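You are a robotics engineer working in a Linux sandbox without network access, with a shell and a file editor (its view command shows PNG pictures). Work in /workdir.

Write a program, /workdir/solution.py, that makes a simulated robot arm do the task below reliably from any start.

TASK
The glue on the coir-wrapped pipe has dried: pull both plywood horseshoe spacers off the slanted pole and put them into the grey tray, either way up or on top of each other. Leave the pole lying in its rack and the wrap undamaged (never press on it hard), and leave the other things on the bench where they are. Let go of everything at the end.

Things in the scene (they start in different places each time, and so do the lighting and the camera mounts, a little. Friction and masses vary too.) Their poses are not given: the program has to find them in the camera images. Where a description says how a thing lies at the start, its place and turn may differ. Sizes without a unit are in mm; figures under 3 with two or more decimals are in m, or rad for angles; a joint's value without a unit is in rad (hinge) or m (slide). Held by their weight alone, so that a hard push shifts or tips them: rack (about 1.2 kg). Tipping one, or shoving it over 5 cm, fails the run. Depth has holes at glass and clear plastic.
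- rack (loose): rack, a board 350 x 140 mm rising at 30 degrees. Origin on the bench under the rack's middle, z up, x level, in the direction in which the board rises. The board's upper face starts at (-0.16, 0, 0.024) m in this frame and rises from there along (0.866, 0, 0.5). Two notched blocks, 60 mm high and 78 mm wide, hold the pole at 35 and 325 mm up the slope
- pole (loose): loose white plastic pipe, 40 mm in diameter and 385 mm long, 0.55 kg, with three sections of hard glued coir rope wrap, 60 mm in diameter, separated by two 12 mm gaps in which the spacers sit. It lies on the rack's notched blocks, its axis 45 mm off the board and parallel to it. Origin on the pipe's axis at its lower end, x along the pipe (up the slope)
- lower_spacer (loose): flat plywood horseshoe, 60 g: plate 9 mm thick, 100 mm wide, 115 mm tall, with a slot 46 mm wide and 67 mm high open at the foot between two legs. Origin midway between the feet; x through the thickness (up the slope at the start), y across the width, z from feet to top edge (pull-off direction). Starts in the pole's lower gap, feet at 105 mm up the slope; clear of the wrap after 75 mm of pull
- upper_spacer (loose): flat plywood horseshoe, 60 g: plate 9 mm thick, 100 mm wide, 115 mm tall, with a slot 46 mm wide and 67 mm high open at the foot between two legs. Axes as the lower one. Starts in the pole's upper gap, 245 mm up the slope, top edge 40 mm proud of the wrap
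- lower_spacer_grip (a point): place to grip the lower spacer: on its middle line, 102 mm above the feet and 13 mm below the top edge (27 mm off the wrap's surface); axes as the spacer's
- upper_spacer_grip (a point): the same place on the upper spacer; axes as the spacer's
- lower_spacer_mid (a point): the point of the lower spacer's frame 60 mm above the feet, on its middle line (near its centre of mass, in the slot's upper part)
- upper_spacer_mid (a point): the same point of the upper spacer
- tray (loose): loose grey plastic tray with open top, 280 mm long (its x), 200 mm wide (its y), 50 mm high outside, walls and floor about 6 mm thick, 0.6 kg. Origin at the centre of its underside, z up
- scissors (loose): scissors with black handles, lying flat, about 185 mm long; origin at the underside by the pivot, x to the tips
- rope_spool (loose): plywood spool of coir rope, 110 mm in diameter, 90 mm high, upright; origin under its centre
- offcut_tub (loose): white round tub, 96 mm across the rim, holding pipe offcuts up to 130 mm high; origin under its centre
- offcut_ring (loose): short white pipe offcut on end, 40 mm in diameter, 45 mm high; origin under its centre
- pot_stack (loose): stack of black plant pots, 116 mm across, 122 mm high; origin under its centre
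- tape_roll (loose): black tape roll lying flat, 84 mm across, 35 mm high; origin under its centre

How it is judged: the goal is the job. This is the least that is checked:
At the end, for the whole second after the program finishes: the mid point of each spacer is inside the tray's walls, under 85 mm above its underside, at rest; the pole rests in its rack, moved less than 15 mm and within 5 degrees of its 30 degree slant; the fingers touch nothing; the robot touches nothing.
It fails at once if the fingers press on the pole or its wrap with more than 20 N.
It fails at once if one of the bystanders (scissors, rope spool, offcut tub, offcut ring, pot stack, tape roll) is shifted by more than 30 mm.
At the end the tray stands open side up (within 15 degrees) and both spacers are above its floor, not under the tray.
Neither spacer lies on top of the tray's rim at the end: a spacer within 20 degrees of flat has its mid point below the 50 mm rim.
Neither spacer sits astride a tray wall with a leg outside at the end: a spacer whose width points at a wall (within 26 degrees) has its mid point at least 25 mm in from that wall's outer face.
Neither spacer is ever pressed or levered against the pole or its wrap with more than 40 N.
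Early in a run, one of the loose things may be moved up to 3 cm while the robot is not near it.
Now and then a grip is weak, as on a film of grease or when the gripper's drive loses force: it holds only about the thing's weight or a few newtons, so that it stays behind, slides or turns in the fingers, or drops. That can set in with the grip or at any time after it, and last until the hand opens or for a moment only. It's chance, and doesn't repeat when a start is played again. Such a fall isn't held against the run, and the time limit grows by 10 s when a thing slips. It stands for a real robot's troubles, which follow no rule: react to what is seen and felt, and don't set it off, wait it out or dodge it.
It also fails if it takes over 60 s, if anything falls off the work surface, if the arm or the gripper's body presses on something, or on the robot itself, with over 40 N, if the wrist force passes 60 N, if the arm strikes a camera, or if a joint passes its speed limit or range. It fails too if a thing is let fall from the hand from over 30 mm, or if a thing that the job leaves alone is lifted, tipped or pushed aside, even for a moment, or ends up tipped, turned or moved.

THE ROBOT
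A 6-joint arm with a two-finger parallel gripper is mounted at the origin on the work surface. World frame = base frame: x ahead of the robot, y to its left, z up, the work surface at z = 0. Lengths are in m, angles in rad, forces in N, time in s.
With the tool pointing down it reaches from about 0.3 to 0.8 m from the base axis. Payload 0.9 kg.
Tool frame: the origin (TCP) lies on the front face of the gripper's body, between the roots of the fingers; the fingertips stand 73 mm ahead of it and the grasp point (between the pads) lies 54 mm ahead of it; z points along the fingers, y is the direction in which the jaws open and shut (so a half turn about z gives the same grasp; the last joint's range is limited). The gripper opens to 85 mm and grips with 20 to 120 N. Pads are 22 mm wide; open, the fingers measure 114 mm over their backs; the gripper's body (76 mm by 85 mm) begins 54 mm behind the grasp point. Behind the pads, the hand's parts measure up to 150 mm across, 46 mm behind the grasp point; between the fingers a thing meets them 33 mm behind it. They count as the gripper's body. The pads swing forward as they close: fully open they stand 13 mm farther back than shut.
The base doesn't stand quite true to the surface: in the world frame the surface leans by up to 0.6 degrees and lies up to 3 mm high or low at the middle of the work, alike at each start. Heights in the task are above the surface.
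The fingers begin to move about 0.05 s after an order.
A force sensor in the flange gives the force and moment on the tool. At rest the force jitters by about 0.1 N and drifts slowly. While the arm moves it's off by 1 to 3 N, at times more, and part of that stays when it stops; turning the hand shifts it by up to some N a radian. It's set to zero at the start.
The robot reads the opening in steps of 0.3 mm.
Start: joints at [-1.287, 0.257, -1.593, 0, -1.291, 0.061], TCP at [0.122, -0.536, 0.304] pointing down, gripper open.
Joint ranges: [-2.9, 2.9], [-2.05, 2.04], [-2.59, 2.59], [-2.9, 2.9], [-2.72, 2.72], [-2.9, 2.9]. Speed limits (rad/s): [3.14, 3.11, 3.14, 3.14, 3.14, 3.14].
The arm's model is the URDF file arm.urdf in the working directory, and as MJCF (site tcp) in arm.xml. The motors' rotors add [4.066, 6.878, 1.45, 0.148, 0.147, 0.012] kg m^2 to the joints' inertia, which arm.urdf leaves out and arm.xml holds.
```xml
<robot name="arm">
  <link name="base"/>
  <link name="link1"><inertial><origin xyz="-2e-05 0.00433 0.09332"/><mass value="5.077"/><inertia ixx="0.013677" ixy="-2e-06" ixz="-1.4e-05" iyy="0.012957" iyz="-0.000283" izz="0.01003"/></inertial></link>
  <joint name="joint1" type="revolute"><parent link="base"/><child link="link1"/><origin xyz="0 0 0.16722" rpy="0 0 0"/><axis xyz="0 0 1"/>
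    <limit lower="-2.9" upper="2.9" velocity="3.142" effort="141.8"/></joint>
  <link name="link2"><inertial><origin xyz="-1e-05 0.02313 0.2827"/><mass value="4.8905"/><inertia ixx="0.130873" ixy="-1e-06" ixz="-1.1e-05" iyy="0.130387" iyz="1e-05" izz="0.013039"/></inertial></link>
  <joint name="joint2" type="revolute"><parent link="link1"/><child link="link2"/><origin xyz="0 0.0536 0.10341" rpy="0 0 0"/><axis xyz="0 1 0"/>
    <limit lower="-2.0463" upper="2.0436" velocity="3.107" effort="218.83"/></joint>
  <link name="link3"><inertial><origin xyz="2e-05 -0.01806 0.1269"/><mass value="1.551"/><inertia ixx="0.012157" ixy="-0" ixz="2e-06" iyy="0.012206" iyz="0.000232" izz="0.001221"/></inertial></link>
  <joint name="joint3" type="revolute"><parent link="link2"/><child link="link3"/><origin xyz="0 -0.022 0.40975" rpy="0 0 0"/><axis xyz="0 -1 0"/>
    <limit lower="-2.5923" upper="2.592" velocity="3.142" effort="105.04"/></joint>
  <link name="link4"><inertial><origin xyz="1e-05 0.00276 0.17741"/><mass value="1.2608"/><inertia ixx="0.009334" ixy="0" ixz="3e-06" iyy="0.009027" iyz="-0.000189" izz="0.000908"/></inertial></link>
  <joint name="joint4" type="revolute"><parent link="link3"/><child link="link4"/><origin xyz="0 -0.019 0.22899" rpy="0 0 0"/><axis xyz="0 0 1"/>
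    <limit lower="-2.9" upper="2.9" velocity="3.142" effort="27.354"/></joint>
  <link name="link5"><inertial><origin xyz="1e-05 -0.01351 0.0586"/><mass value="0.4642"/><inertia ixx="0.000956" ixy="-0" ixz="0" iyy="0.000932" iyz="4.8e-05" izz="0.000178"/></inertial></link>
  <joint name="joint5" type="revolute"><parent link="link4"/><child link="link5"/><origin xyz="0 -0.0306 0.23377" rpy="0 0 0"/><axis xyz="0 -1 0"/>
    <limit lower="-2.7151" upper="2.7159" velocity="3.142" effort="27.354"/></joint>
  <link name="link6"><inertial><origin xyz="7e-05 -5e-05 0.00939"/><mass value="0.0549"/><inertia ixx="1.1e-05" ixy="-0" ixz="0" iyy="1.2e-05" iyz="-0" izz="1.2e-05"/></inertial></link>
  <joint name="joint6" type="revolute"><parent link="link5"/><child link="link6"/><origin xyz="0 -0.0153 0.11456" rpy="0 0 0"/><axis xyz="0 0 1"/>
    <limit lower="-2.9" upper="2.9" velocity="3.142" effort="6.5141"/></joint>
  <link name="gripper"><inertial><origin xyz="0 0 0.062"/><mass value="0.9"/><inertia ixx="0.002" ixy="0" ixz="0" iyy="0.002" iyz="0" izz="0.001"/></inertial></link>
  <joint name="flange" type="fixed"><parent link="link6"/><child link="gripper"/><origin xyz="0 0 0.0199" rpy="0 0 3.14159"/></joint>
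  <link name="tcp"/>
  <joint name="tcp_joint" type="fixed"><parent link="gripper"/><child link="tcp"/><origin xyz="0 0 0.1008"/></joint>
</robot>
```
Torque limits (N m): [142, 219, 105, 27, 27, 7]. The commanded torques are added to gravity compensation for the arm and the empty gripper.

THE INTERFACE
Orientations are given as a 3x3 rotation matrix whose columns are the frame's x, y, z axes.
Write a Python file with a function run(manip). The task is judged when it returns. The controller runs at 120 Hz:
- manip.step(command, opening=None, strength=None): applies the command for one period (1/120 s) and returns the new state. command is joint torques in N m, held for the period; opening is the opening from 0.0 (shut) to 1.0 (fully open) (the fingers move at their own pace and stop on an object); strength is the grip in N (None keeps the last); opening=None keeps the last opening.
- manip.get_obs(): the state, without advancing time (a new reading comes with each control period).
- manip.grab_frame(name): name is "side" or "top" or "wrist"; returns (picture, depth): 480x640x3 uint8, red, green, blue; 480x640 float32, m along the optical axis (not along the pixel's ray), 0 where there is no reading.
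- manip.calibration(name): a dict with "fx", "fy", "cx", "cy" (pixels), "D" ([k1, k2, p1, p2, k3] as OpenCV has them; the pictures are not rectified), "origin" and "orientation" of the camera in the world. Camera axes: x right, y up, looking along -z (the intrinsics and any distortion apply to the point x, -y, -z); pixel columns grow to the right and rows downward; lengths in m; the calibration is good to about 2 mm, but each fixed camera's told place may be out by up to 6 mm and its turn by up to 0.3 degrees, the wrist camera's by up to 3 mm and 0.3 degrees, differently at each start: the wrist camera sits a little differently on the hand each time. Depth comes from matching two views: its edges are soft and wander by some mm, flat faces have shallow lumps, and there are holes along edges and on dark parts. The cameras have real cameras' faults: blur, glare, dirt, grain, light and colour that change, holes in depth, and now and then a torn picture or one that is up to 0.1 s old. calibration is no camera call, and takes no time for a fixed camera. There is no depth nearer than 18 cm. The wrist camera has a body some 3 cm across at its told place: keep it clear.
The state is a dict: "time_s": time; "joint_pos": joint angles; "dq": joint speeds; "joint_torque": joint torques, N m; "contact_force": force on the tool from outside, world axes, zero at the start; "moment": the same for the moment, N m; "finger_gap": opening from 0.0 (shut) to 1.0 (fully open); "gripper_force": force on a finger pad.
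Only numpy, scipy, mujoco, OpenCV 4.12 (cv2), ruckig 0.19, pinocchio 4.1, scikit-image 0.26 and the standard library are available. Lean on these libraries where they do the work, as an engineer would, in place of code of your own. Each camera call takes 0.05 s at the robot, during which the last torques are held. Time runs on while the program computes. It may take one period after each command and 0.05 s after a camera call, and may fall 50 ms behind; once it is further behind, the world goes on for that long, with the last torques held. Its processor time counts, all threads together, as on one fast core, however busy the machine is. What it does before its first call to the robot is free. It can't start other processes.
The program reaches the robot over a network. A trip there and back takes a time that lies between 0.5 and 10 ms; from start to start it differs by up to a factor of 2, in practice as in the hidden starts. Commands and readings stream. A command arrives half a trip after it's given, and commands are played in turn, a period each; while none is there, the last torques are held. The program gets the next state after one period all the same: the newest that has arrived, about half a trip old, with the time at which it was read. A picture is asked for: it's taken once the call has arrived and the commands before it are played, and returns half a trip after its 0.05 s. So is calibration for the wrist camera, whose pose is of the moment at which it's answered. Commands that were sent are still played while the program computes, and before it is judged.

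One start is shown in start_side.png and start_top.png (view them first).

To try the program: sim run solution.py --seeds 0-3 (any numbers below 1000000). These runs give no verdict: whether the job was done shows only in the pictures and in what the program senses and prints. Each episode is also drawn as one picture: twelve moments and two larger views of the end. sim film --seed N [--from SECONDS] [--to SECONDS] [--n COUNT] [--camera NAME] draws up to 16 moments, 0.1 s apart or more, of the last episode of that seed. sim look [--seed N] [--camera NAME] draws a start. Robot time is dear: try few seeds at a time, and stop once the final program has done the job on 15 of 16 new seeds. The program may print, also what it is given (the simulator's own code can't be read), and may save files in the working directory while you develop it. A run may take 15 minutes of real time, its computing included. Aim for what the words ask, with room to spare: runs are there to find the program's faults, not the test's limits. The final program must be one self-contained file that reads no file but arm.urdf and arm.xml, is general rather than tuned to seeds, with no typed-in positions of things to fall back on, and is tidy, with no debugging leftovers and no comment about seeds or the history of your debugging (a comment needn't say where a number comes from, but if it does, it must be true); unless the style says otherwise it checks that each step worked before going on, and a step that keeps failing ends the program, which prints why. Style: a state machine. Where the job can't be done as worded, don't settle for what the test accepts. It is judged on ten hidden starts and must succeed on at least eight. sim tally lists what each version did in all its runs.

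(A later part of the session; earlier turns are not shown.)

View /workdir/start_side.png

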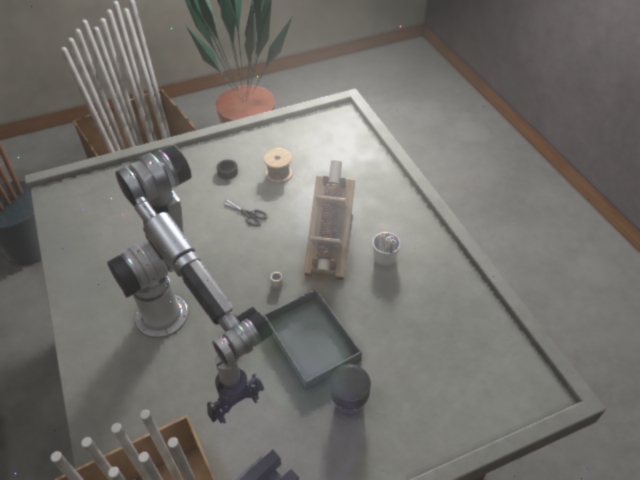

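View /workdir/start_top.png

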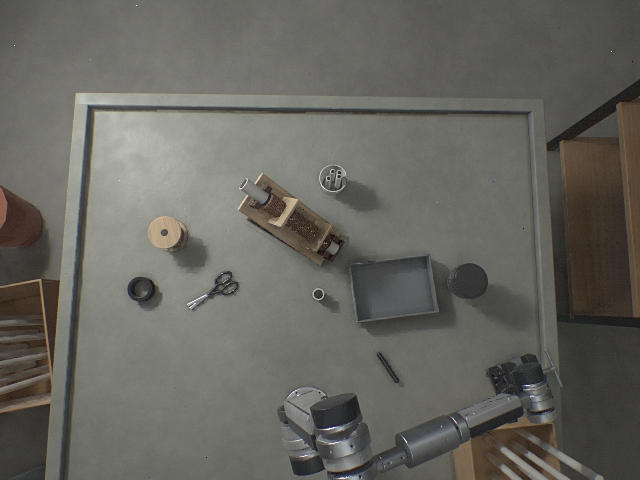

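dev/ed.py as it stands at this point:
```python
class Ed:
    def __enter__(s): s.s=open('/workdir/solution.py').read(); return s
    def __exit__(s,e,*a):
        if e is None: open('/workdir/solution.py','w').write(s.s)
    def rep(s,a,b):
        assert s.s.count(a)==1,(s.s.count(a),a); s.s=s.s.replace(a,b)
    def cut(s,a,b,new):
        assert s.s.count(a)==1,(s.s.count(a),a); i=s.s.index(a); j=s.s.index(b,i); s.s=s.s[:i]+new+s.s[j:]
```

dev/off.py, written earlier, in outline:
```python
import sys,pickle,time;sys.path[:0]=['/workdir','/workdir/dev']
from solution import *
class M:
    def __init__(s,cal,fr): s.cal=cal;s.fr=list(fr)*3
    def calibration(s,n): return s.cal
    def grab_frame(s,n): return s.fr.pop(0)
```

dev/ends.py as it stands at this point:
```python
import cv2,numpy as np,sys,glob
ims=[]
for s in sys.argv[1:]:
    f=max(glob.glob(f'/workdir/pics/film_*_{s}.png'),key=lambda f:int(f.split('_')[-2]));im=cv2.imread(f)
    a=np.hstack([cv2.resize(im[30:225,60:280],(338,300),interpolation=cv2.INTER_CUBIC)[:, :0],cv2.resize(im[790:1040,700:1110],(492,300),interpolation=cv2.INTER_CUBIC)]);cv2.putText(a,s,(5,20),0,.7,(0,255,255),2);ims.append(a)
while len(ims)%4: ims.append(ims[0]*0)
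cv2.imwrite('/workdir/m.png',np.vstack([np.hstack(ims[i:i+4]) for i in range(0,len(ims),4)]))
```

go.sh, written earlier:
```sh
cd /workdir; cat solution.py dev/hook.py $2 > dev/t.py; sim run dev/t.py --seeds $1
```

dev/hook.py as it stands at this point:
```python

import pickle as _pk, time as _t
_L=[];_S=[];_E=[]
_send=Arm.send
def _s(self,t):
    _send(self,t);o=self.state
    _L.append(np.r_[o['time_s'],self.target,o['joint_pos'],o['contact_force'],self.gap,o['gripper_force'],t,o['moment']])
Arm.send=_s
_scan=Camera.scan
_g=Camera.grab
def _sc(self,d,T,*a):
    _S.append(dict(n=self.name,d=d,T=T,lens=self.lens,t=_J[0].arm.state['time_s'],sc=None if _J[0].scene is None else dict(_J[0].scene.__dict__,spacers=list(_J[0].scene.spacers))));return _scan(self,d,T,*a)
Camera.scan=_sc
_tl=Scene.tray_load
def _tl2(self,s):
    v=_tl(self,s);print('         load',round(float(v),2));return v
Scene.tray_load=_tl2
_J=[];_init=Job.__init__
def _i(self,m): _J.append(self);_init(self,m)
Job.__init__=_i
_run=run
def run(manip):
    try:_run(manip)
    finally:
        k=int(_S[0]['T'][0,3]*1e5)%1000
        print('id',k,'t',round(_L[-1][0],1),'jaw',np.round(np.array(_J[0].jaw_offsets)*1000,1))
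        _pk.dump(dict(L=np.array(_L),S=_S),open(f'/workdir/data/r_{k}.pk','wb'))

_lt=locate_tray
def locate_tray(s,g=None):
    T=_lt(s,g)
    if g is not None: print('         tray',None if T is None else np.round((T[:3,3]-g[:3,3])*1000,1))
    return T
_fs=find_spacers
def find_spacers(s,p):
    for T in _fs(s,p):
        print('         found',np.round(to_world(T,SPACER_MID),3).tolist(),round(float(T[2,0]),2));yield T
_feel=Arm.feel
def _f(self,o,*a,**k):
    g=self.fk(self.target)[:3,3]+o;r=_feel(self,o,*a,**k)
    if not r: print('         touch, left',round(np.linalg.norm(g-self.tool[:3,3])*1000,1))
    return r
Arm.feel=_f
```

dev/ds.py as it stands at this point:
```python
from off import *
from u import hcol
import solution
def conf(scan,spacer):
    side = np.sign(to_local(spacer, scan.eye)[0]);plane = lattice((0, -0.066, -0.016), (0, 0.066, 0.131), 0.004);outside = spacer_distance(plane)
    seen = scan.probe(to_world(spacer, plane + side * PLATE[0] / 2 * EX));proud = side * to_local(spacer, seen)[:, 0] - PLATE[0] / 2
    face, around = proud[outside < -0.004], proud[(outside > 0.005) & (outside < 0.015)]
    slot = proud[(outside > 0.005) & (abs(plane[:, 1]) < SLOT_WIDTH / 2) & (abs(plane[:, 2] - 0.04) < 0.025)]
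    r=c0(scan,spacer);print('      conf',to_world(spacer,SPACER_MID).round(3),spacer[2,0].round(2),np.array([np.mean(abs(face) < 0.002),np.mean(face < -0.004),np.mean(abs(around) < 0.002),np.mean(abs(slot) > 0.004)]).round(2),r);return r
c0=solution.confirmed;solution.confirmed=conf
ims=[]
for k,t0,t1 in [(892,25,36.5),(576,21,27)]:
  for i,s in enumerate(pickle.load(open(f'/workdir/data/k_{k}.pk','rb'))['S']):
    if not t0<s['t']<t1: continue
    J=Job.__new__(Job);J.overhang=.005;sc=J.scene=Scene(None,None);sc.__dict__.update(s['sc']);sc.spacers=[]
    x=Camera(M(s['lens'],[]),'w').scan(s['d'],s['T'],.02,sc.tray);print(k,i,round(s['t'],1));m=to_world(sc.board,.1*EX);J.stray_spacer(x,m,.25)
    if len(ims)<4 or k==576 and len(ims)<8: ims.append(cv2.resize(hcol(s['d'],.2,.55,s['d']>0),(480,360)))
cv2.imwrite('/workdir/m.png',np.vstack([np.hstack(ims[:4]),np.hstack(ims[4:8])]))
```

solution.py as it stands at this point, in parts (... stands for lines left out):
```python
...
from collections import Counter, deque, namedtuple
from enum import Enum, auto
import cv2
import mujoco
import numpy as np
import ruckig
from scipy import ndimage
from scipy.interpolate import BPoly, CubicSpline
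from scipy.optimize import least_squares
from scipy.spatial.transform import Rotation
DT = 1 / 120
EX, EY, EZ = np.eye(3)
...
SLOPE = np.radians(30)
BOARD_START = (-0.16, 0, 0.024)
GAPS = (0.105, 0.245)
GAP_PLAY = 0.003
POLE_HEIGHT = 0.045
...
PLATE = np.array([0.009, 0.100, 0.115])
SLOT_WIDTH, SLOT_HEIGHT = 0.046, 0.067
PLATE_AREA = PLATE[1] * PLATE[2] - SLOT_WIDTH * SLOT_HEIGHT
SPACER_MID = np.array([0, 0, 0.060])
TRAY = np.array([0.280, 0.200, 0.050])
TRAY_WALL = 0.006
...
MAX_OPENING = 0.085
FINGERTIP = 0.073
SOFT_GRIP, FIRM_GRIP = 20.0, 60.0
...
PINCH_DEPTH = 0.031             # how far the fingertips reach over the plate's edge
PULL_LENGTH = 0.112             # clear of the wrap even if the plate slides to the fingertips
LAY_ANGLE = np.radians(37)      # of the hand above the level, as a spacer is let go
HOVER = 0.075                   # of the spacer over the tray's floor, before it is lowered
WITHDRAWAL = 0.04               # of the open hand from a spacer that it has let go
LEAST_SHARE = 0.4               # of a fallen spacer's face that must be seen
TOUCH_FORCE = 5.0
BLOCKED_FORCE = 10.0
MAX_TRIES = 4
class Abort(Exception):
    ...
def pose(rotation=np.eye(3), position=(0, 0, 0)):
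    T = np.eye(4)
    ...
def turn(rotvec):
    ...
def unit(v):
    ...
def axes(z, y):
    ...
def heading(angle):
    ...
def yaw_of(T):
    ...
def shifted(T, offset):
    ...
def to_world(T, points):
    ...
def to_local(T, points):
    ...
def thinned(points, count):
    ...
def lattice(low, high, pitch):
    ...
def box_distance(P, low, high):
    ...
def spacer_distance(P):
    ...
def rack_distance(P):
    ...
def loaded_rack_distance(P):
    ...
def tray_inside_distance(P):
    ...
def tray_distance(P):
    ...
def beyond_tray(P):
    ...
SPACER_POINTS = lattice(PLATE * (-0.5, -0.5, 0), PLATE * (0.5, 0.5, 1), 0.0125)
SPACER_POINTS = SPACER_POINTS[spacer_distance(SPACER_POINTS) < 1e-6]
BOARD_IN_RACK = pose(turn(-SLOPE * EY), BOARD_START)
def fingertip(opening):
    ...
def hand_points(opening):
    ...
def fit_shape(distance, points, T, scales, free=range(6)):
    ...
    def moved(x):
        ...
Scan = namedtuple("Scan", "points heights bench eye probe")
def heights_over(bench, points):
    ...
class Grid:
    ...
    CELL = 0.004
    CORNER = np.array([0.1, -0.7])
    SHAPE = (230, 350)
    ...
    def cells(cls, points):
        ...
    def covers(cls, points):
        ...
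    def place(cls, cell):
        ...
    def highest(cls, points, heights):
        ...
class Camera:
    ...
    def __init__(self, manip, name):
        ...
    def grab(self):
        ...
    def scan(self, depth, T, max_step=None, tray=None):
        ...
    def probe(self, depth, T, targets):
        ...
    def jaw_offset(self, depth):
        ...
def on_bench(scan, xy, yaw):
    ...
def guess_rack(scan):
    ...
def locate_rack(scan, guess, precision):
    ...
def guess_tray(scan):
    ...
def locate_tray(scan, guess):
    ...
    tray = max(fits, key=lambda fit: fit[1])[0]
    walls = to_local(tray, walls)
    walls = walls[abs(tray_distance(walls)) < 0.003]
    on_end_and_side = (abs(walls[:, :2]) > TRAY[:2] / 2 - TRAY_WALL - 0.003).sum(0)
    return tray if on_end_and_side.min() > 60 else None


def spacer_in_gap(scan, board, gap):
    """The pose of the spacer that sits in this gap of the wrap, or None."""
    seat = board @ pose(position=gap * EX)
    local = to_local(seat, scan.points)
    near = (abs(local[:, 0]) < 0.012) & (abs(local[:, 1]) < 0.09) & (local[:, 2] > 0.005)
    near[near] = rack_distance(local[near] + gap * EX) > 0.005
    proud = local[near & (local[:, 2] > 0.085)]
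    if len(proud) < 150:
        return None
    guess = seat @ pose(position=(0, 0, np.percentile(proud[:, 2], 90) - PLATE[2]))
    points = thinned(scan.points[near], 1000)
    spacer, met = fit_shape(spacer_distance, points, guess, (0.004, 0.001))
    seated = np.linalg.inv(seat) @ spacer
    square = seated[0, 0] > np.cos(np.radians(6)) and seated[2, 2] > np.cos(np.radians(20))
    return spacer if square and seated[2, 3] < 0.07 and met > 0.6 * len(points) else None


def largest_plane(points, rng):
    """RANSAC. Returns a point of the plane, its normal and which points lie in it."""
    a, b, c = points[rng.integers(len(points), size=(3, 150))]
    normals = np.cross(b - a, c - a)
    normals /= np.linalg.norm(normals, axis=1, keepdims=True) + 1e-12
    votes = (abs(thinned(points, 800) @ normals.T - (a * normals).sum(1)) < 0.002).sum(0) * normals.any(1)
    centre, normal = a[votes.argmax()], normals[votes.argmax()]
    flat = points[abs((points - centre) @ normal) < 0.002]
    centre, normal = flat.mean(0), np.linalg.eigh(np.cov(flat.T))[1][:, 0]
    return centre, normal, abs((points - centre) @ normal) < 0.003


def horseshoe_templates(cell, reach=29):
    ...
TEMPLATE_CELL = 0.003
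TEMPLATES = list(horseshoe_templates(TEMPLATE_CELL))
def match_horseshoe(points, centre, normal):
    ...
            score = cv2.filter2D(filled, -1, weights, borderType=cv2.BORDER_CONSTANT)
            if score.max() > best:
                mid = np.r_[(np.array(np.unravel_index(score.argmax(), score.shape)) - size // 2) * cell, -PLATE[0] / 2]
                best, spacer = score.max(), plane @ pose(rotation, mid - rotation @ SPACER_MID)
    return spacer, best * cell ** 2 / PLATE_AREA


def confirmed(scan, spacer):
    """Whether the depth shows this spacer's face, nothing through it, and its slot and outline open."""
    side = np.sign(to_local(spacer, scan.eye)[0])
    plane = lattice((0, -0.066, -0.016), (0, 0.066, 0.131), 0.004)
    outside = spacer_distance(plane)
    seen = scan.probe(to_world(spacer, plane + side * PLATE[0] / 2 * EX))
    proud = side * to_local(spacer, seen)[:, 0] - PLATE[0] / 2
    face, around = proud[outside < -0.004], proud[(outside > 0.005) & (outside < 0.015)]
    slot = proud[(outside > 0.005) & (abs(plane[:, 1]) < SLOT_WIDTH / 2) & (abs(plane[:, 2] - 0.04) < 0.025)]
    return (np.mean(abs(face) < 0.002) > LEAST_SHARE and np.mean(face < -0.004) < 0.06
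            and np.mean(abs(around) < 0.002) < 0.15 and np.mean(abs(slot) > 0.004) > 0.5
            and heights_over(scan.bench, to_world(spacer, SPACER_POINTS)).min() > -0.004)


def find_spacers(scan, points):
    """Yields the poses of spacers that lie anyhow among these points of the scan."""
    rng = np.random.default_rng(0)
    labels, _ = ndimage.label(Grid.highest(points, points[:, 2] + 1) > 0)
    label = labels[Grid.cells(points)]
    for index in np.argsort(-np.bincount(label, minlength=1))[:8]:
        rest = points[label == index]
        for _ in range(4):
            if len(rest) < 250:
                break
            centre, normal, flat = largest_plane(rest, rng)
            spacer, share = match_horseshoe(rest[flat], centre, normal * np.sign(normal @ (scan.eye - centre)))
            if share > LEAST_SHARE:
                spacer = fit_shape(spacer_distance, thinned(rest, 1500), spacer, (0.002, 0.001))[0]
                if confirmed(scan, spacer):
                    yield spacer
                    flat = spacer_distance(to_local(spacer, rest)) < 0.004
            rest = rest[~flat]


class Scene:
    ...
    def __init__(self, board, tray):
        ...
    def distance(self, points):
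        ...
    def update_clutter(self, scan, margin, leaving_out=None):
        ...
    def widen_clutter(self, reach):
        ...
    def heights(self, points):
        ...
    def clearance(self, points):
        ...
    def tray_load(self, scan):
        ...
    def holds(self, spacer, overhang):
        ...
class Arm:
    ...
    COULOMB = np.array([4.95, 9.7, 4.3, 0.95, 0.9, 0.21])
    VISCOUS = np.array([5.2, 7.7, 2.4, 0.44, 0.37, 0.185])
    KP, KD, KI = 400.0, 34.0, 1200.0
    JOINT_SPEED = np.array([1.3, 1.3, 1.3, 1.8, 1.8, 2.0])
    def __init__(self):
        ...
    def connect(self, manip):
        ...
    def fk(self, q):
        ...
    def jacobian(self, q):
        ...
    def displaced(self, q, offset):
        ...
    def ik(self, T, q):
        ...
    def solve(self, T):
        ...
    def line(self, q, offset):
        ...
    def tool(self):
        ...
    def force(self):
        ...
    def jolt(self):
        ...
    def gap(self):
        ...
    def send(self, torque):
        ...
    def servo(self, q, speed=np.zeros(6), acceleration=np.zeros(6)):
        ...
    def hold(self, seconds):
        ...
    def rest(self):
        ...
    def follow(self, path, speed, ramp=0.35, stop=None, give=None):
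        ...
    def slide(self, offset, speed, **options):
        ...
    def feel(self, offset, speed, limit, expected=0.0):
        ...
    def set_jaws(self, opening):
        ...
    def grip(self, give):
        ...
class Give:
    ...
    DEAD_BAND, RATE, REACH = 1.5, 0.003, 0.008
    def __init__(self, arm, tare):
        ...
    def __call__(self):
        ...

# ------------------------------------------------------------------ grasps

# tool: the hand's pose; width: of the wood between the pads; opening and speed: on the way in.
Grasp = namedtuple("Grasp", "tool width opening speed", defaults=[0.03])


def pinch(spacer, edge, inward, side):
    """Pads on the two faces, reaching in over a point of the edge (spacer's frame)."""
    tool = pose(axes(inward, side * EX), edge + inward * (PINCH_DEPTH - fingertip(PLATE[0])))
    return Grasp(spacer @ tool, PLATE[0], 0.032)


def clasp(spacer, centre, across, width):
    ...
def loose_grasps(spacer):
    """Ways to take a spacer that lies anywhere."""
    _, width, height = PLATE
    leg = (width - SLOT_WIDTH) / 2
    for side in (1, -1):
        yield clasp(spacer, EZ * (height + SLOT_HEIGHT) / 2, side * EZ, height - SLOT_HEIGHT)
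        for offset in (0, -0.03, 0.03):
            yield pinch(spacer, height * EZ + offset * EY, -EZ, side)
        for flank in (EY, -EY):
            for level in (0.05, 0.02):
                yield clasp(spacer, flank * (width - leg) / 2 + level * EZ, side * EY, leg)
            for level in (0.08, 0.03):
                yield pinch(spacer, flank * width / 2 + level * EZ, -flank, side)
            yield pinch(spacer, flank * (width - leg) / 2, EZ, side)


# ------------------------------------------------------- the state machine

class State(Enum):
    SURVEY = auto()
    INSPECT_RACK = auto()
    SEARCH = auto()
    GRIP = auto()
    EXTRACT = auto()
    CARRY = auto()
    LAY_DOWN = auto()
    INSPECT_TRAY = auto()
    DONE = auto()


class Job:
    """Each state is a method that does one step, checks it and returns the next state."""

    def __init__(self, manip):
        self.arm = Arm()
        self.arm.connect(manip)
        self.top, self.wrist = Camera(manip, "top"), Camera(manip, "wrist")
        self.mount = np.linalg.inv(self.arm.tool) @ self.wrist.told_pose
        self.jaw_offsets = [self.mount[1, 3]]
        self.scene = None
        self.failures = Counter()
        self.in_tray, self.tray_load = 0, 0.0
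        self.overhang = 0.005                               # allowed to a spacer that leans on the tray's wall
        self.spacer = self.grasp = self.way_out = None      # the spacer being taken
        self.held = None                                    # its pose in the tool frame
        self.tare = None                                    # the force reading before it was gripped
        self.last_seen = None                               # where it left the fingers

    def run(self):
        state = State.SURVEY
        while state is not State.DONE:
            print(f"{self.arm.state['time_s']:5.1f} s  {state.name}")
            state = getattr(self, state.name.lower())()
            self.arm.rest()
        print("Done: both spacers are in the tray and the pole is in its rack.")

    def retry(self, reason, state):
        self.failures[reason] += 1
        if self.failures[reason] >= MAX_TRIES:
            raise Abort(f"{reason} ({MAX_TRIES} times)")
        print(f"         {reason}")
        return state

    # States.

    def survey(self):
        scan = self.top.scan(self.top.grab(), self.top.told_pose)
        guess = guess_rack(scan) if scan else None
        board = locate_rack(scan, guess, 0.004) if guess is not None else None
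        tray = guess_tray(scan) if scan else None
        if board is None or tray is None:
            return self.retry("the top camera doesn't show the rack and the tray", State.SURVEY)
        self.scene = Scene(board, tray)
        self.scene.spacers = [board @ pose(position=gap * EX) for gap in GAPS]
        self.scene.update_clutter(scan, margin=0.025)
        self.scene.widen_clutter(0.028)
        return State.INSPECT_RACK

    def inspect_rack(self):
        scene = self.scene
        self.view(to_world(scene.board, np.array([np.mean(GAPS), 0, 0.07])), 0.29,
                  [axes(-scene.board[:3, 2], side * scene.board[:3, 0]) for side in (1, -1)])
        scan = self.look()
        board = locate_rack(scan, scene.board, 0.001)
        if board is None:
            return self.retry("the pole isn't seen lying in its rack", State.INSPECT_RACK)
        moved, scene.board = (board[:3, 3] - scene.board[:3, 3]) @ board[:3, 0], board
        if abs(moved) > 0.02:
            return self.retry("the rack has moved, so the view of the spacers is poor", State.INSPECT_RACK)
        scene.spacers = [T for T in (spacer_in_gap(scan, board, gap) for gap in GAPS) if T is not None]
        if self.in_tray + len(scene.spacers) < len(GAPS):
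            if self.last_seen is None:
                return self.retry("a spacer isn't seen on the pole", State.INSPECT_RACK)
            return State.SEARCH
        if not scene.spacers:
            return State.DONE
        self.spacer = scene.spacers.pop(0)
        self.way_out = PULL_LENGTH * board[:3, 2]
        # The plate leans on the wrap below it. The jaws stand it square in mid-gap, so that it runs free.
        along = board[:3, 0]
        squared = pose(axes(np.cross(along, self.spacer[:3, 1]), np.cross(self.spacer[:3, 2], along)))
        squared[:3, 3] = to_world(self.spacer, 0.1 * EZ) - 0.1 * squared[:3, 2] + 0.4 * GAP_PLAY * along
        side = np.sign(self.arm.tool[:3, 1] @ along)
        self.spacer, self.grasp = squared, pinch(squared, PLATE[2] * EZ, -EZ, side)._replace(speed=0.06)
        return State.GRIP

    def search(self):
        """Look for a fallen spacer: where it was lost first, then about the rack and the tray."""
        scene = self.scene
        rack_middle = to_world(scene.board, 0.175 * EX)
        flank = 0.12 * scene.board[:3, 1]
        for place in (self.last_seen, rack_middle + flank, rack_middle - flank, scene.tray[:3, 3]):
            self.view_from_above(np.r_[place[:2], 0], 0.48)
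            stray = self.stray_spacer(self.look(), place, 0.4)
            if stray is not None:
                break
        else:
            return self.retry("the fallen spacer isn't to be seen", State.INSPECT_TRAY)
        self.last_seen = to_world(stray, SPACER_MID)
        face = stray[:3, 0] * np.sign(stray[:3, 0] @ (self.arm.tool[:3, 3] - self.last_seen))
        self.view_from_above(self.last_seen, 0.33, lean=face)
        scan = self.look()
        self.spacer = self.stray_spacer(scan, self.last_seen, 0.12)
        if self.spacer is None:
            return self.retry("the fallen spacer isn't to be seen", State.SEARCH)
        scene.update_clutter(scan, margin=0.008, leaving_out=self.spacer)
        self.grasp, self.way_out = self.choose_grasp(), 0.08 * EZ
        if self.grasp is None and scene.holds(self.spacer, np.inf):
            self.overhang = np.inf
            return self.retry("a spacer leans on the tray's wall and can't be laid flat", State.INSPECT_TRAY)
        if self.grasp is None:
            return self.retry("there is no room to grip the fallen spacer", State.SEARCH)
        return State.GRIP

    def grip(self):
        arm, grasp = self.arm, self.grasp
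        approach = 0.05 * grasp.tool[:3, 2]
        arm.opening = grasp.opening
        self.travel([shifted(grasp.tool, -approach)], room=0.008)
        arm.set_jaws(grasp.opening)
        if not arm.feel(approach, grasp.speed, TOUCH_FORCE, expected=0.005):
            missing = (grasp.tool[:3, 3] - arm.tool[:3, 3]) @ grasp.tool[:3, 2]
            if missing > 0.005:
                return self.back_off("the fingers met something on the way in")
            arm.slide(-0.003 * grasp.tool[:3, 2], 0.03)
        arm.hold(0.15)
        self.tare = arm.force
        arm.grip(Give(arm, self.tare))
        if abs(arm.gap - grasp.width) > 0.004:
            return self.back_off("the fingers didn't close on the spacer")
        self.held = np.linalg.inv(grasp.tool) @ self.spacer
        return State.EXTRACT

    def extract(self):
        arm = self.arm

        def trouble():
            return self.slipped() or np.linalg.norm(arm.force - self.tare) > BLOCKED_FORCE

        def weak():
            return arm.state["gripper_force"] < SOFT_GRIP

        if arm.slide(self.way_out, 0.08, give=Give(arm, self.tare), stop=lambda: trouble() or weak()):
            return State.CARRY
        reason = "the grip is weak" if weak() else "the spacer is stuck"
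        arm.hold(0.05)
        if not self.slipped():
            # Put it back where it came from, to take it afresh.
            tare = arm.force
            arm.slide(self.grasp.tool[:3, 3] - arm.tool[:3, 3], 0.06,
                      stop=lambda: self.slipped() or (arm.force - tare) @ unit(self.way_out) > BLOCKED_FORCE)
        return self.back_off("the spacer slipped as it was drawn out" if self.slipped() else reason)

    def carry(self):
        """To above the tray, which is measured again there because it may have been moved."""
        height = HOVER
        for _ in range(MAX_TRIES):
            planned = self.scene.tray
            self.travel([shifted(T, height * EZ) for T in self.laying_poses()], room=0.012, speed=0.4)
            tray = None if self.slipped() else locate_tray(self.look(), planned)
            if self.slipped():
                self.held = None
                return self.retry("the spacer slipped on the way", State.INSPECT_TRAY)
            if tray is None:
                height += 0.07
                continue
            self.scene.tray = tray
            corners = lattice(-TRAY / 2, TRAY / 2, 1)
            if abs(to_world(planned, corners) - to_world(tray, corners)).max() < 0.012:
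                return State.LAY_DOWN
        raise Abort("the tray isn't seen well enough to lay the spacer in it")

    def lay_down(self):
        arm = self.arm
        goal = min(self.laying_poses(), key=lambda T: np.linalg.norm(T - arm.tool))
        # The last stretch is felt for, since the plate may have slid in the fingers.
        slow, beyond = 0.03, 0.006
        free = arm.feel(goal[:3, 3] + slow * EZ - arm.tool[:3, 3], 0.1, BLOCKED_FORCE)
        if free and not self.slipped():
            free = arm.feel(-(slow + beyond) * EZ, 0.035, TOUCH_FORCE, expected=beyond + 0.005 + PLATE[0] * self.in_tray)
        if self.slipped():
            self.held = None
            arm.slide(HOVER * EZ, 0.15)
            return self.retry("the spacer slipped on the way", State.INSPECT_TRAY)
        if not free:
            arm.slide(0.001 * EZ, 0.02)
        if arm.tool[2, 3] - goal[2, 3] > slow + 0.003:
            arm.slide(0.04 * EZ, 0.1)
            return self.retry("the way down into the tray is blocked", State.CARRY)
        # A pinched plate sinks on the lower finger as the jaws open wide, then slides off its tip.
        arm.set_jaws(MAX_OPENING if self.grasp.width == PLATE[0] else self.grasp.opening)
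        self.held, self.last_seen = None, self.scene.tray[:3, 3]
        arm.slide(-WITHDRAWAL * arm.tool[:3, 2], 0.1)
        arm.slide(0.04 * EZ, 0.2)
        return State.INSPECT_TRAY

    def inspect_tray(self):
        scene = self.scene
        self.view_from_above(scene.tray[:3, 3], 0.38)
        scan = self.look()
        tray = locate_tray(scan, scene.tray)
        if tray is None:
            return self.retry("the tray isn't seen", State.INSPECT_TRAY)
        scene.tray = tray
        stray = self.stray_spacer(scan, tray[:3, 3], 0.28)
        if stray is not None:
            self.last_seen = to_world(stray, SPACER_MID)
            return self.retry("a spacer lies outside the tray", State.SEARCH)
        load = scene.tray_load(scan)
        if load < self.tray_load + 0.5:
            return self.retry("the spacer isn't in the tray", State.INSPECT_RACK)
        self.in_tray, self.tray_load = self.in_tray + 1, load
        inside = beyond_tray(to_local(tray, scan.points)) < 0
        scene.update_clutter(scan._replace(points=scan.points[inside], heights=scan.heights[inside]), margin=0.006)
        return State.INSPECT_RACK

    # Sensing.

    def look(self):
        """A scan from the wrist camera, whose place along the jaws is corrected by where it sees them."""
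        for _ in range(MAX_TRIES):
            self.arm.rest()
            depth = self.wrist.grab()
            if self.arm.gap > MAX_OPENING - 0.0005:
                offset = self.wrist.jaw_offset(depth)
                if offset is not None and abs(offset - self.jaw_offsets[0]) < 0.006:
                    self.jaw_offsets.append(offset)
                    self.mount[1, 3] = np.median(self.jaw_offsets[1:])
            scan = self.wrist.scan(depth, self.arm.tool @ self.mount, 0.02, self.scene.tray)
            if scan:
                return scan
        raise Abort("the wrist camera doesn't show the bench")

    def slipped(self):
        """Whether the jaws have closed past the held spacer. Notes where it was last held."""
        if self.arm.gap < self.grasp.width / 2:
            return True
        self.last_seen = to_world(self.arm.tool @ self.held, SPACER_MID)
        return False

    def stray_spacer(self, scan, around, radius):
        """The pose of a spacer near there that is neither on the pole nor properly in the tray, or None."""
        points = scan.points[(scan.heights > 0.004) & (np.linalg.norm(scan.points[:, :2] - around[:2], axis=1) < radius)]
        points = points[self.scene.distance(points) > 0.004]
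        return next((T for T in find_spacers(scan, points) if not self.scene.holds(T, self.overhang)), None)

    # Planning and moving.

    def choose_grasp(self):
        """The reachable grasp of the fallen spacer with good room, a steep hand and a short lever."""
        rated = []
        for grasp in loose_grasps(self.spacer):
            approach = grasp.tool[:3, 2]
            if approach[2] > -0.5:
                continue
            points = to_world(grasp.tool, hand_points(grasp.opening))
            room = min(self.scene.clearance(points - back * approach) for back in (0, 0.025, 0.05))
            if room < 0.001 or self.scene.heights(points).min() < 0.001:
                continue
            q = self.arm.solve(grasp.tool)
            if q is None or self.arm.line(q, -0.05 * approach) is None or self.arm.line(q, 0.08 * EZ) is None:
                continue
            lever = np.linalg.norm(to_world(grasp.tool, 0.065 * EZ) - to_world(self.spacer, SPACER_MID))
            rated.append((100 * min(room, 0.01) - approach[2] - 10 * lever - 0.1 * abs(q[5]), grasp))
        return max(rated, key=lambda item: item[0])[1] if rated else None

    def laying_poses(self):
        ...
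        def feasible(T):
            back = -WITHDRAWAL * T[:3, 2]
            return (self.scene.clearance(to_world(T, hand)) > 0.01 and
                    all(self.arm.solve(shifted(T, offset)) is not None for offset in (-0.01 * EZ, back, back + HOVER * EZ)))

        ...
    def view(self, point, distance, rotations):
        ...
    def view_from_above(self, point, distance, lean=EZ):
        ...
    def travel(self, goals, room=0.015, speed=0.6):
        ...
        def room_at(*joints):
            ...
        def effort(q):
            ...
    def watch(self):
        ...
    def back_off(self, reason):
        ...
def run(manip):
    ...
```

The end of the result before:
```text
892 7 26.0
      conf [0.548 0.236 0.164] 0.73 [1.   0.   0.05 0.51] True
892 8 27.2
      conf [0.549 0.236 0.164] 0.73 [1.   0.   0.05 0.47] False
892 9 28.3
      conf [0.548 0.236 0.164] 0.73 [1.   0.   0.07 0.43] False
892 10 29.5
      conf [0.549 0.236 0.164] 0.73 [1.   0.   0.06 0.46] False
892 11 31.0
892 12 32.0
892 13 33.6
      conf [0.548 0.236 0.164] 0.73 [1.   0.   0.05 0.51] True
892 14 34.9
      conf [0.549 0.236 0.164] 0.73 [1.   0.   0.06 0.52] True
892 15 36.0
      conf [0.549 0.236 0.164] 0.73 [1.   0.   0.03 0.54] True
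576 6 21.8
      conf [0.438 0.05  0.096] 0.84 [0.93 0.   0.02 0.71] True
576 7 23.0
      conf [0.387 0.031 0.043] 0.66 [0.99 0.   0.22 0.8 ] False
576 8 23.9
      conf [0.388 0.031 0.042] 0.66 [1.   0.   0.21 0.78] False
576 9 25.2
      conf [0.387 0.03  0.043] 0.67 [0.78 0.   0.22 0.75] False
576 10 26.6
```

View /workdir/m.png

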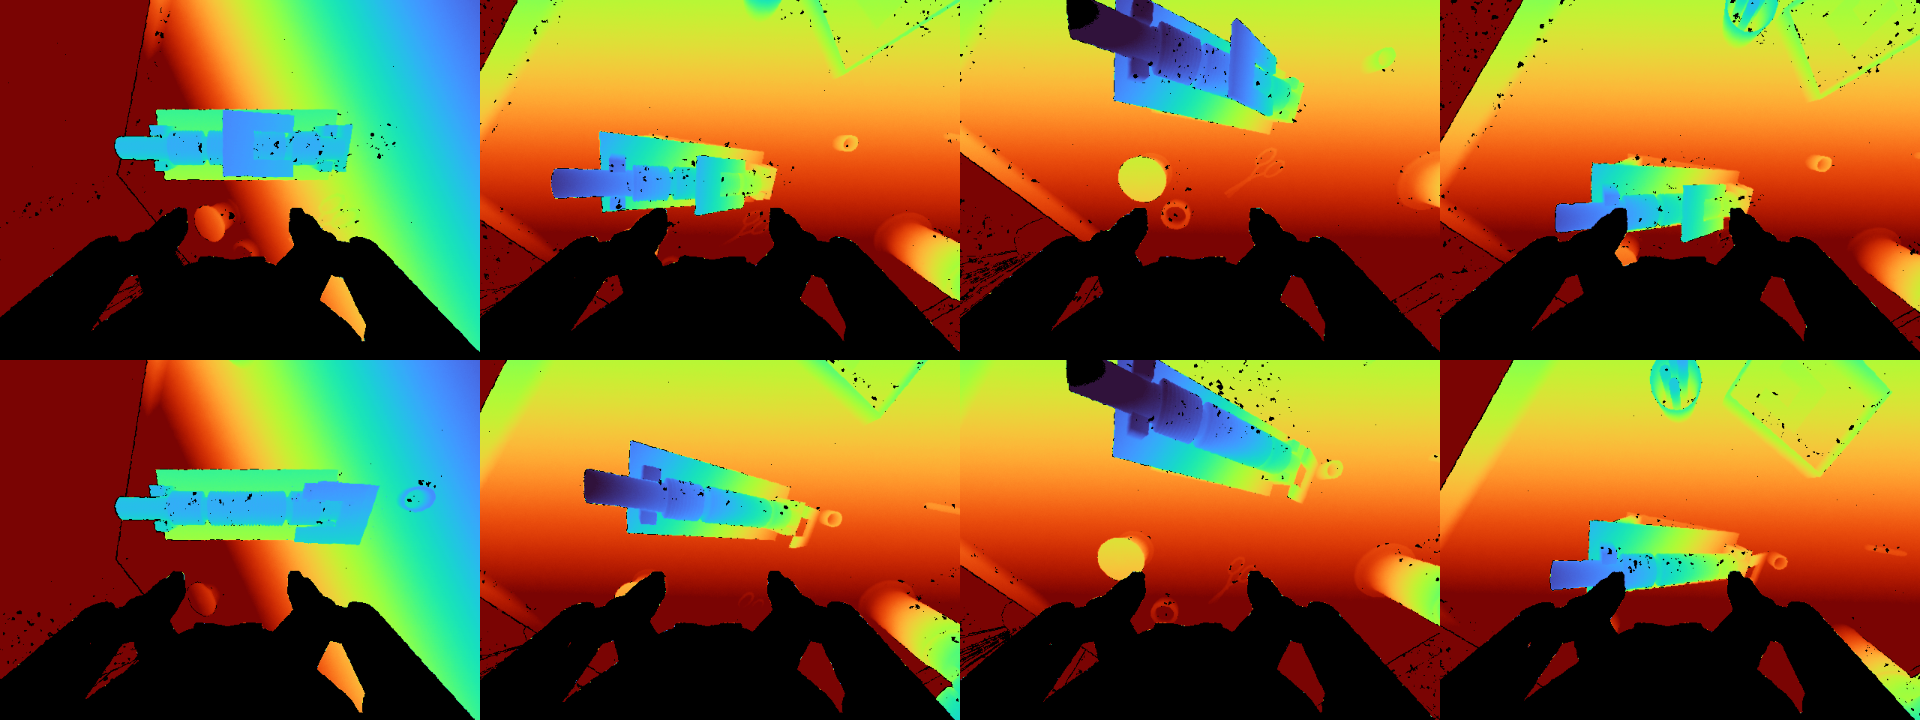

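```bash
cd /workdir; python - <<'E'
import sys;sys.path.insert(0,'dev')
from ed import Ed
with Ed() as e:
    e.cut("def confirmed","def find_spacers",'''def confirmed(scan, spacer, unknown):
    """Whether the depth shows this spacer's face, nothing through it, and its slot and outline open."""
    side = np.sign(to_local(spacer, scan.eye)[0])
    plane = lattice((0, -0.066, -0.016), (0, 0.066, 0.131), 0.004)
    outside = spacer_distance(plane)
    face, around = outside < -0.004, (outside > 0.005) & (outside < 0.015)
    slot = (outside > 0.005) & (abs(plane[:, 1]) < SLOT_WIDTH / 2) & (abs(plane[:, 2] - 0.04) < 0.025)
    seen = scan.probe(to_world(spacer, plane + side * PLATE[0] / 2 * EX))
    proud = side * to_local(spacer, seen)[:, 0] - PLATE[0] / 2
    flush, other = abs(proud) < 0.002, (abs(proud) > 0.004) | (np.isfinite(proud) & ~unknown(seen))
    return (flush[face].mean() > LEAST_SHARE and (proud[face] < -0.004).mean() < 0.06
            and (flush & ~other)[around].mean() < 0.15 and other[slot].mean() > 0.5
            and heights_over(scan.bench, to_world(spacer, SPACER_POINTS)).min() > -0.004)


''')
    e.rep('''def find_spacers(scan, points):
    """Yields the poses of spacers that lie anyhow among these points of the scan."""
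''','''def find_spacers(scan, around, radius, unknown):
    """Yields the poses of spacers that lie anyhow near there. unknown(points) tells which may be theirs."""
    points = scan.points[(scan.heights > 0.002) & (np.linalg.norm(scan.points[:, :2] - around[:2], axis=1) < radius)]
    points = points[unknown(points)]
''')
    e.rep("confirmed(scan, spacer):\n                    yield","confirmed(scan, spacer, unknown):\n                    yield")
    e.cut("        points = scan.points[(scan.heights > 0.004) & (np","    # Planning and moving",'''        def unknown(points):
            return (heights_over(scan.bench, points) > 0.004) & (self.scene.distance(points) > 0.004)

        spacers = find_spacers(scan, around, radius, unknown)
        return next((T for T in spacers if not self.scene.holds(T, self.overhang)), None)

''')
    e.rep("def pinch(spacer, edge, inward, side):","def pinch(spacer, edge, inward, side, depth=PINCH_DEPTH):")
    e.rep("inward * (PINCH_DEPTH - fingertip","inward * (depth - fingertip")
    e.cut("        for flank in (EY, -EY):","\n\n# ------------------------------------------------------- the state",'''        for flank in (EY, -EY):
            for level in (0.05, 0.02):
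                yield clasp(spacer, flank * (width - leg) / 2 + level * EZ, side * EY, leg)
            for depth in (PINCH_DEPTH, 0.017):
                for level in (0.09, 0.065, 0.03):
                    yield pinch(spacer, flank * width / 2 + level * EZ, -flank, side, depth)
                yield pinch(spacer, flank * (width - leg) / 2, EZ, side, depth)
            for slant in (0.6, 1, 1.7):
                yield pinch(spacer, flank * width / 2 + height * EZ, unit(-flank - slant * EZ), side, 0.027)
                yield pinch(spacer, flank * width / 2, unit(-flank + slant * EZ), side, 0.027)
''')
    e.rep("if approach[2] > -0.5:","if approach[2] > 0.1:")
    e.cut("            points = to_world(grasp.tool, hand_points(grasp.opening))","                continue\n            q = self.arm.solve",'''            points = to_world(grasp.tool, hand_points(grasp.opening))
            points = np.vstack([points, points - 0.025 * approach, points - 0.05 * approach,
                                to_world(grasp.tool, hand_points(grasp.width))])
            room = self.scene.clearance(points)
            if room < 0.002 or self.scene.heights(points).min() < 0:
''')
    e.rep("            return (self.scene.clearance(to_world(T, hand)) > 0.01 and\n","            return (beyond_tray(to_local(tray, to_world(T, plate))).max() < -0.016 and\n                    self.scene.clearance(to_world(T, hand)) > 0.01 and\n")
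s=open('dev/hook.py').read().replace("def find_spacers(s,p):","def find_spacers(*a):").replace("_fs(s,p)","_fs(*a)");open('dev/hook.py','w').write(s)
E
cat > dev/ds.py <<'E'
from off import *
import glob
def mk(s):
    J=Job.__new__(Job);J.arm=Arm();J.overhang=.005;sc=J.scene=Scene(None,None);sc.__dict__.update(s['sc']);J.in_tray=1
    return J,sc,Camera(M(s['lens'],[]),'w').scan(s['d'],s['T'],.02,sc.tray)
for k,ii in [(892,range(7,16)),(576,range(6,11))]:
  S=pickle.load(open(f'/workdir/data/k_{k}.pk','rb'))['S']
  for i in ii:
    J,sc,x=mk(S[i]);sc.spacers=[];J.spacer=T=J.stray_spacer(x,to_world(sc.board,.1*EX),.25)
    if T is None: print(k,i,None);continue
    sc.update_clutter(x,.008,T);t=time.time();g=J.grasp=J.choose_grasp();t=time.time()-t
    if g is None: print(k,i,'no grasp');continue
    J.held=np.linalg.inv(g.tool)@T
    print(k,i,g.width,to_local(T,to_world(g.tool,.073*EZ)).round(3),g.tool[:3,2].round(2),round(sc.clearance(to_world(g.tool,hand_points(g.opening))),4),J.arm.solve(g.tool).round(2),len(J.laying_poses()),round(t,2))
n=0
for f in ['344','4','898','93','647']:
  for s in pickle.load(open(f'/workdir/data/r_{f}.pk','rb'))['S'][1:]:
    J,sc,x=mk(s);T=J.stray_spacer(x,s['T'][:3,3],.6);n+=1
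    if T is not None: print(f,round(s['t'],1),to_world(T,SPACER_MID).round(3),to_local(sc.board,to_world(T,SPACER_MID)).round(3))
print(n)
E
python dev/ds.py
```

```text
892 7 0.009 [-0.    -0.033  0.09 ] [ 0.67 -0.72 -0.18] 0.0052 [ 0.97  0.72 -1.74 -1.29 -1.56 -1.5 ] 8 0.07
892 8 0.009 [-0.    -0.033  0.065] [ 0.66 -0.72 -0.2 ] 0.0038 [ 0.98  0.72 -1.77 -1.26 -1.55 -1.46] 11 0.07
892 9 0.009 [-0.    -0.033  0.065] [ 0.66 -0.73 -0.2 ] 0.0042 [ 0.98  0.72 -1.77 -1.26 -1.56 -1.46] 11 0.07
892 10 0.009 [-0.    -0.033  0.065] [ 0.66 -0.73 -0.2 ] 0.0036 [ 0.98  0.73 -1.77 -1.26 -1.56 -1.46] 11 0.06
892 11 None
892 12 None
892 13 0.009 [-0.    -0.033  0.065] [ 0.67 -0.72 -0.19] 0.0041 [ 0.98  0.72 -1.78 -1.27 -1.55 -1.45] 11 0.06
892 14 0.009 [-0.    -0.033  0.065] [ 0.66 -0.72 -0.2 ] 0.0038 [ 0.98  0.72 -1.77 -1.26 -1.56 -1.46] 11 0.06
892 15 0.009 [-0.    -0.033  0.065] [ 0.65 -0.73 -0.21] 0.0032 [ 0.98  0.72 -1.76 -1.24 -1.56 -1.47] 11 0.06
576 6 no grasp
576 7 0.009 [-0.     0.036  0.023] [-0.23 -0.73 -0.65] 0.006 [ 0.63  0.6  -1.83 -0.47 -1.48 -1.45] 3 0.08
576 8 0.009 [0.    0.036 0.023] [-0.24 -0.73 -0.65] 0.0047 [ 0.62  0.61 -1.83 -0.47 -1.48 -1.45] 3 0.08
576 9 0.009 [0.    0.036 0.023] [-0.24 -0.73 -0.64] 0.0041 [ 0.62  0.61 -1.83 -0.47 -1.48 -1.45] 3 0.08
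576 10 None
344 22.5 [ 0.493 -0.286  0.042] [-0.139 -0.198  0.103]
344 23.5 [ 0.492 -0.282  0.043] [-0.137 -0.195  0.102]
344 24.5 [ 0.492 -0.283  0.043] [-0.137 -0.195  0.102]
4 2.3 [0.518 0.056 0.127] [ 0.11  -0.003  0.062]
4 7.4 [0.522 0.054 0.123] [ 0.105 -0.004  0.06 ]
898 2.5 [0.537 0.278 0.194] [ 0.24  -0.007  0.063]
898 9.7 [ 0.407 -0.212  0.009] [-0.268 -0.144  0.141]
647 2.5 [0.617 0.202 0.195] [0.239 0.005 0.061]
647 11.3 [ 0.535 -0.01   0.002] [ 0.003 -0.151 -0.023]
647 12.5 [ 0.536 -0.01   0.003] [ 0.004 -0.151 -0.023]
647 13.5 [ 0.535 -0.011  0.002] [ 0.003 -0.151 -0.023]
45
```

```bash
cd /workdir; python - <<'E'
import sys;sys.path.insert(0,'dev')
from ed import Ed
with Ed() as e:
    e.rep("self.spacer = scene.spacers.pop(0)","self.spacer = scene.spacers[0]")
    e.rep("        arm.set_jaws(grasp.opening)\n        if not arm.feel","        self.scene.spacers.pop(0)\n        arm.set_jaws(grasp.opening)\n        if not arm.feel")
    e.rep("        self.grasp, self.way_out = self.choose_grasp(), 0.08 * EZ\n","""        self.way_out = PULL_LENGTH * scene.board[:3, 2] if in_a_gap(scene.board, self.spacer) else 0.08 * EZ
        self.grasp = self.choose_grasp()
""")
    e.rep('''spacer", State.SEARCH)
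        return State.GRIP''','''spacer", State.SEARCH)
        scene.spacers.insert(0, self.spacer)
        return State.GRIP''')
    e.rep("self.arm.line(q, 0.08 * EZ)","self.arm.line(q, self.way_out)")
    e.rep("def spacer_in_gap",'''def in_a_gap(board, spacer):
    """Whether the spacer stands across the pole, between two sections of the wrap."""
    T = np.linalg.inv(board) @ spacer
    along, across, up = to_world(T, SPACER_MID)
    return (abs(T[0, 0]) > np.cos(np.radians(8)) and min(abs(along - gap) for gap in GAPS) < 0.012
            and abs(across) < 0.06 and 0 < up < 0.135)


def spacer_in_gap''')
    e.cut("    seated = np.linalg.inv(seat)","\n\ndef largest_plane",'''    upright = spacer[:3, 2] @ board[:3, 2] > np.cos(np.radians(20))
    return spacer if upright and in_a_gap(board, spacer) and met > 0.6 * len(points) else None
''')
E
echo "_PLAN={None:[(1,1.3)],576:(1,1.1),892:(1,1.65)}" > dev/plan.py; bash dev/go.sh 5,7,9 "dev/drop.py dev/plan.py" | grep -v "tray \[";python dev/ends.py 5 7 9
```

View /workdir/m.png

```text
seed 5: ran (44.88 s, 1.39 s of it while the program computed)
  peaks (forces smoothed over 0.04 s; joint_speed as a share of its limit): {'wrist_N': 6.26, 'joint_speed': 0.63}
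  printed:
      0.0 s  SURVEY
      0.5 s  INSPECT_RACK
      2.9 s  GRIP
      5.6 s  EXTRACT
      7.3 s  CARRY
     10.0 s  LAY_DOWN
             touch, left 4.5
     13.7 s  INSPECT_TRAY
             found [0.582, -0.287, 0.01] 1.0
             load 1.14
     15.2 s  INSPECT_RACK
     16.9 s  GRIP
     19.7 s  EXTRACT
             STAGED DROP at 21.3
     21.3 s  CARRY
             the spacer slipped on the way
     23.2 s  INSPECT_TRAY
             found [0.582, -0.287, 0.01] 1.0
             load 1.13
             the spacer isn't in the tray
     24.7 s  INSPECT_RACK
     26.3 s  SEARCH
             found [0.544, 0.242, 0.165] 0.75
             found [0.544, 0.242, 0.165] 0.75
             grasp (0.009, array([ 0.6 , -0.8 ,  0.01]))
     28.8 s  GRIP
     33.5 s  EXTRACT
     34.8 s  CARRY
     37.0 s  LAY_DOWN
             touch, left 13.5
     40.6 s  INSPECT_TRAY
             found [0.578, -0.28, 0.018] 1.0
             load 2.69
     42.0 s  INSPECT_RACK
    Done: both spacers are in the tray and the pole is in its rack.
    id 892 t 43.6 jaw [8.6 7.2 7.5 7.3 7.5 7.2 7.3 7.3 7.4 7.2]
seed 7: ran (32.49 s, 0.98 s of it while the program computed)
  peaks (forces smoothed over 0.04 s; joint_speed as a share of its limit): {'wrist_N': 10.39, 'joint_speed': 0.62}
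  printed:
      0.0 s  SURVEY
      0.5 s  INSPECT_RACK
      2.6 s  GRIP
      5.4 s  EXTRACT
      7.0 s  CARRY
      9.5 s  LAY_DOWN
             touch, left 4.8
     13.2 s  INSPECT_TRAY
             found [0.64, -0.301, 0.01] 1.0
             load 1.15
     14.8 s  INSPECT_RACK
     16.5 s  GRIP
     19.3 s  EXTRACT
             STAGED DROP at 20.4
             the grip is weak
     21.1 s  INSPECT_RACK
     22.0 s  SEARCH
             found [0.38, 0.032, 0.038] 0.76
             found [0.379, 0.033, 0.038] 0.75
             grasp (0.009, array([-0.16, -0.87, -0.47]))
     24.8 s  GRIP
     29.9 s  EXTRACT
     31.1 s  CARRY
    Stopped: there is no clear way for the hand.
    id 576 t 31.2 jaw [8.6 8.9 8.9 8.8 8.7 8.9 8.8]
seed 9: ran (38.29 s, 1.33 s of it while the program computed)
  peaks (forces smoothed over 0.04 s; joint_speed as a share of its limit): {'wrist_N': 17.78, 'joint_speed': 0.65}
  printed:
      0.0 s  SURVEY
      0.5 s  INSPECT_RACK
      2.6 s  GRIP
      5.3 s  EXTRACT
      7.0 s  CARRY
      9.4 s  LAY_DOWN
             touch, left 4.9
     13.2 s  INSPECT_TRAY
             found [0.388, -0.364, 0.01] 1.0
             load 1.18
     14.7 s  INSPECT_RACK
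     16.2 s  GRIP
     18.9 s  EXTRACT
             STAGED DROP at 20.2
             the spacer slipped as it was drawn out
     21.0 s  INSPECT_RACK
     21.9 s  SEARCH
             found [0.463, -0.106, 0.002] 1.0
             found [0.463, -0.105, 0.002] 1.0
             grasp (0.048, array([ 0.  , -0.01, -1.  ]))
     24.4 s  GRIP
     28.4 s  EXTRACT
     29.6 s  CARRY
     31.2 s  LAY_DOWN
             touch, left 15.9
     34.2 s  INSPECT_TRAY
             found [0.393, -0.349, 0.019] 1.0
             load 2.66
     35.3 s  INSPECT_RACK
    Done: both spacers are in the tray and the pole is in its rack.
    id 935 t 37.0 jaw [8.6 6.8 6.8 6.8 6.7 6.8 6.8 6.8 6.8]
seed 5 drawn, picture: /workdir/pics/film_33_5.png
seed 7 drawn, picture: /workdir/pics/film_33_7.png
seed 9 drawn, picture: /workdir/pics/film_33_9.png
3 run
```

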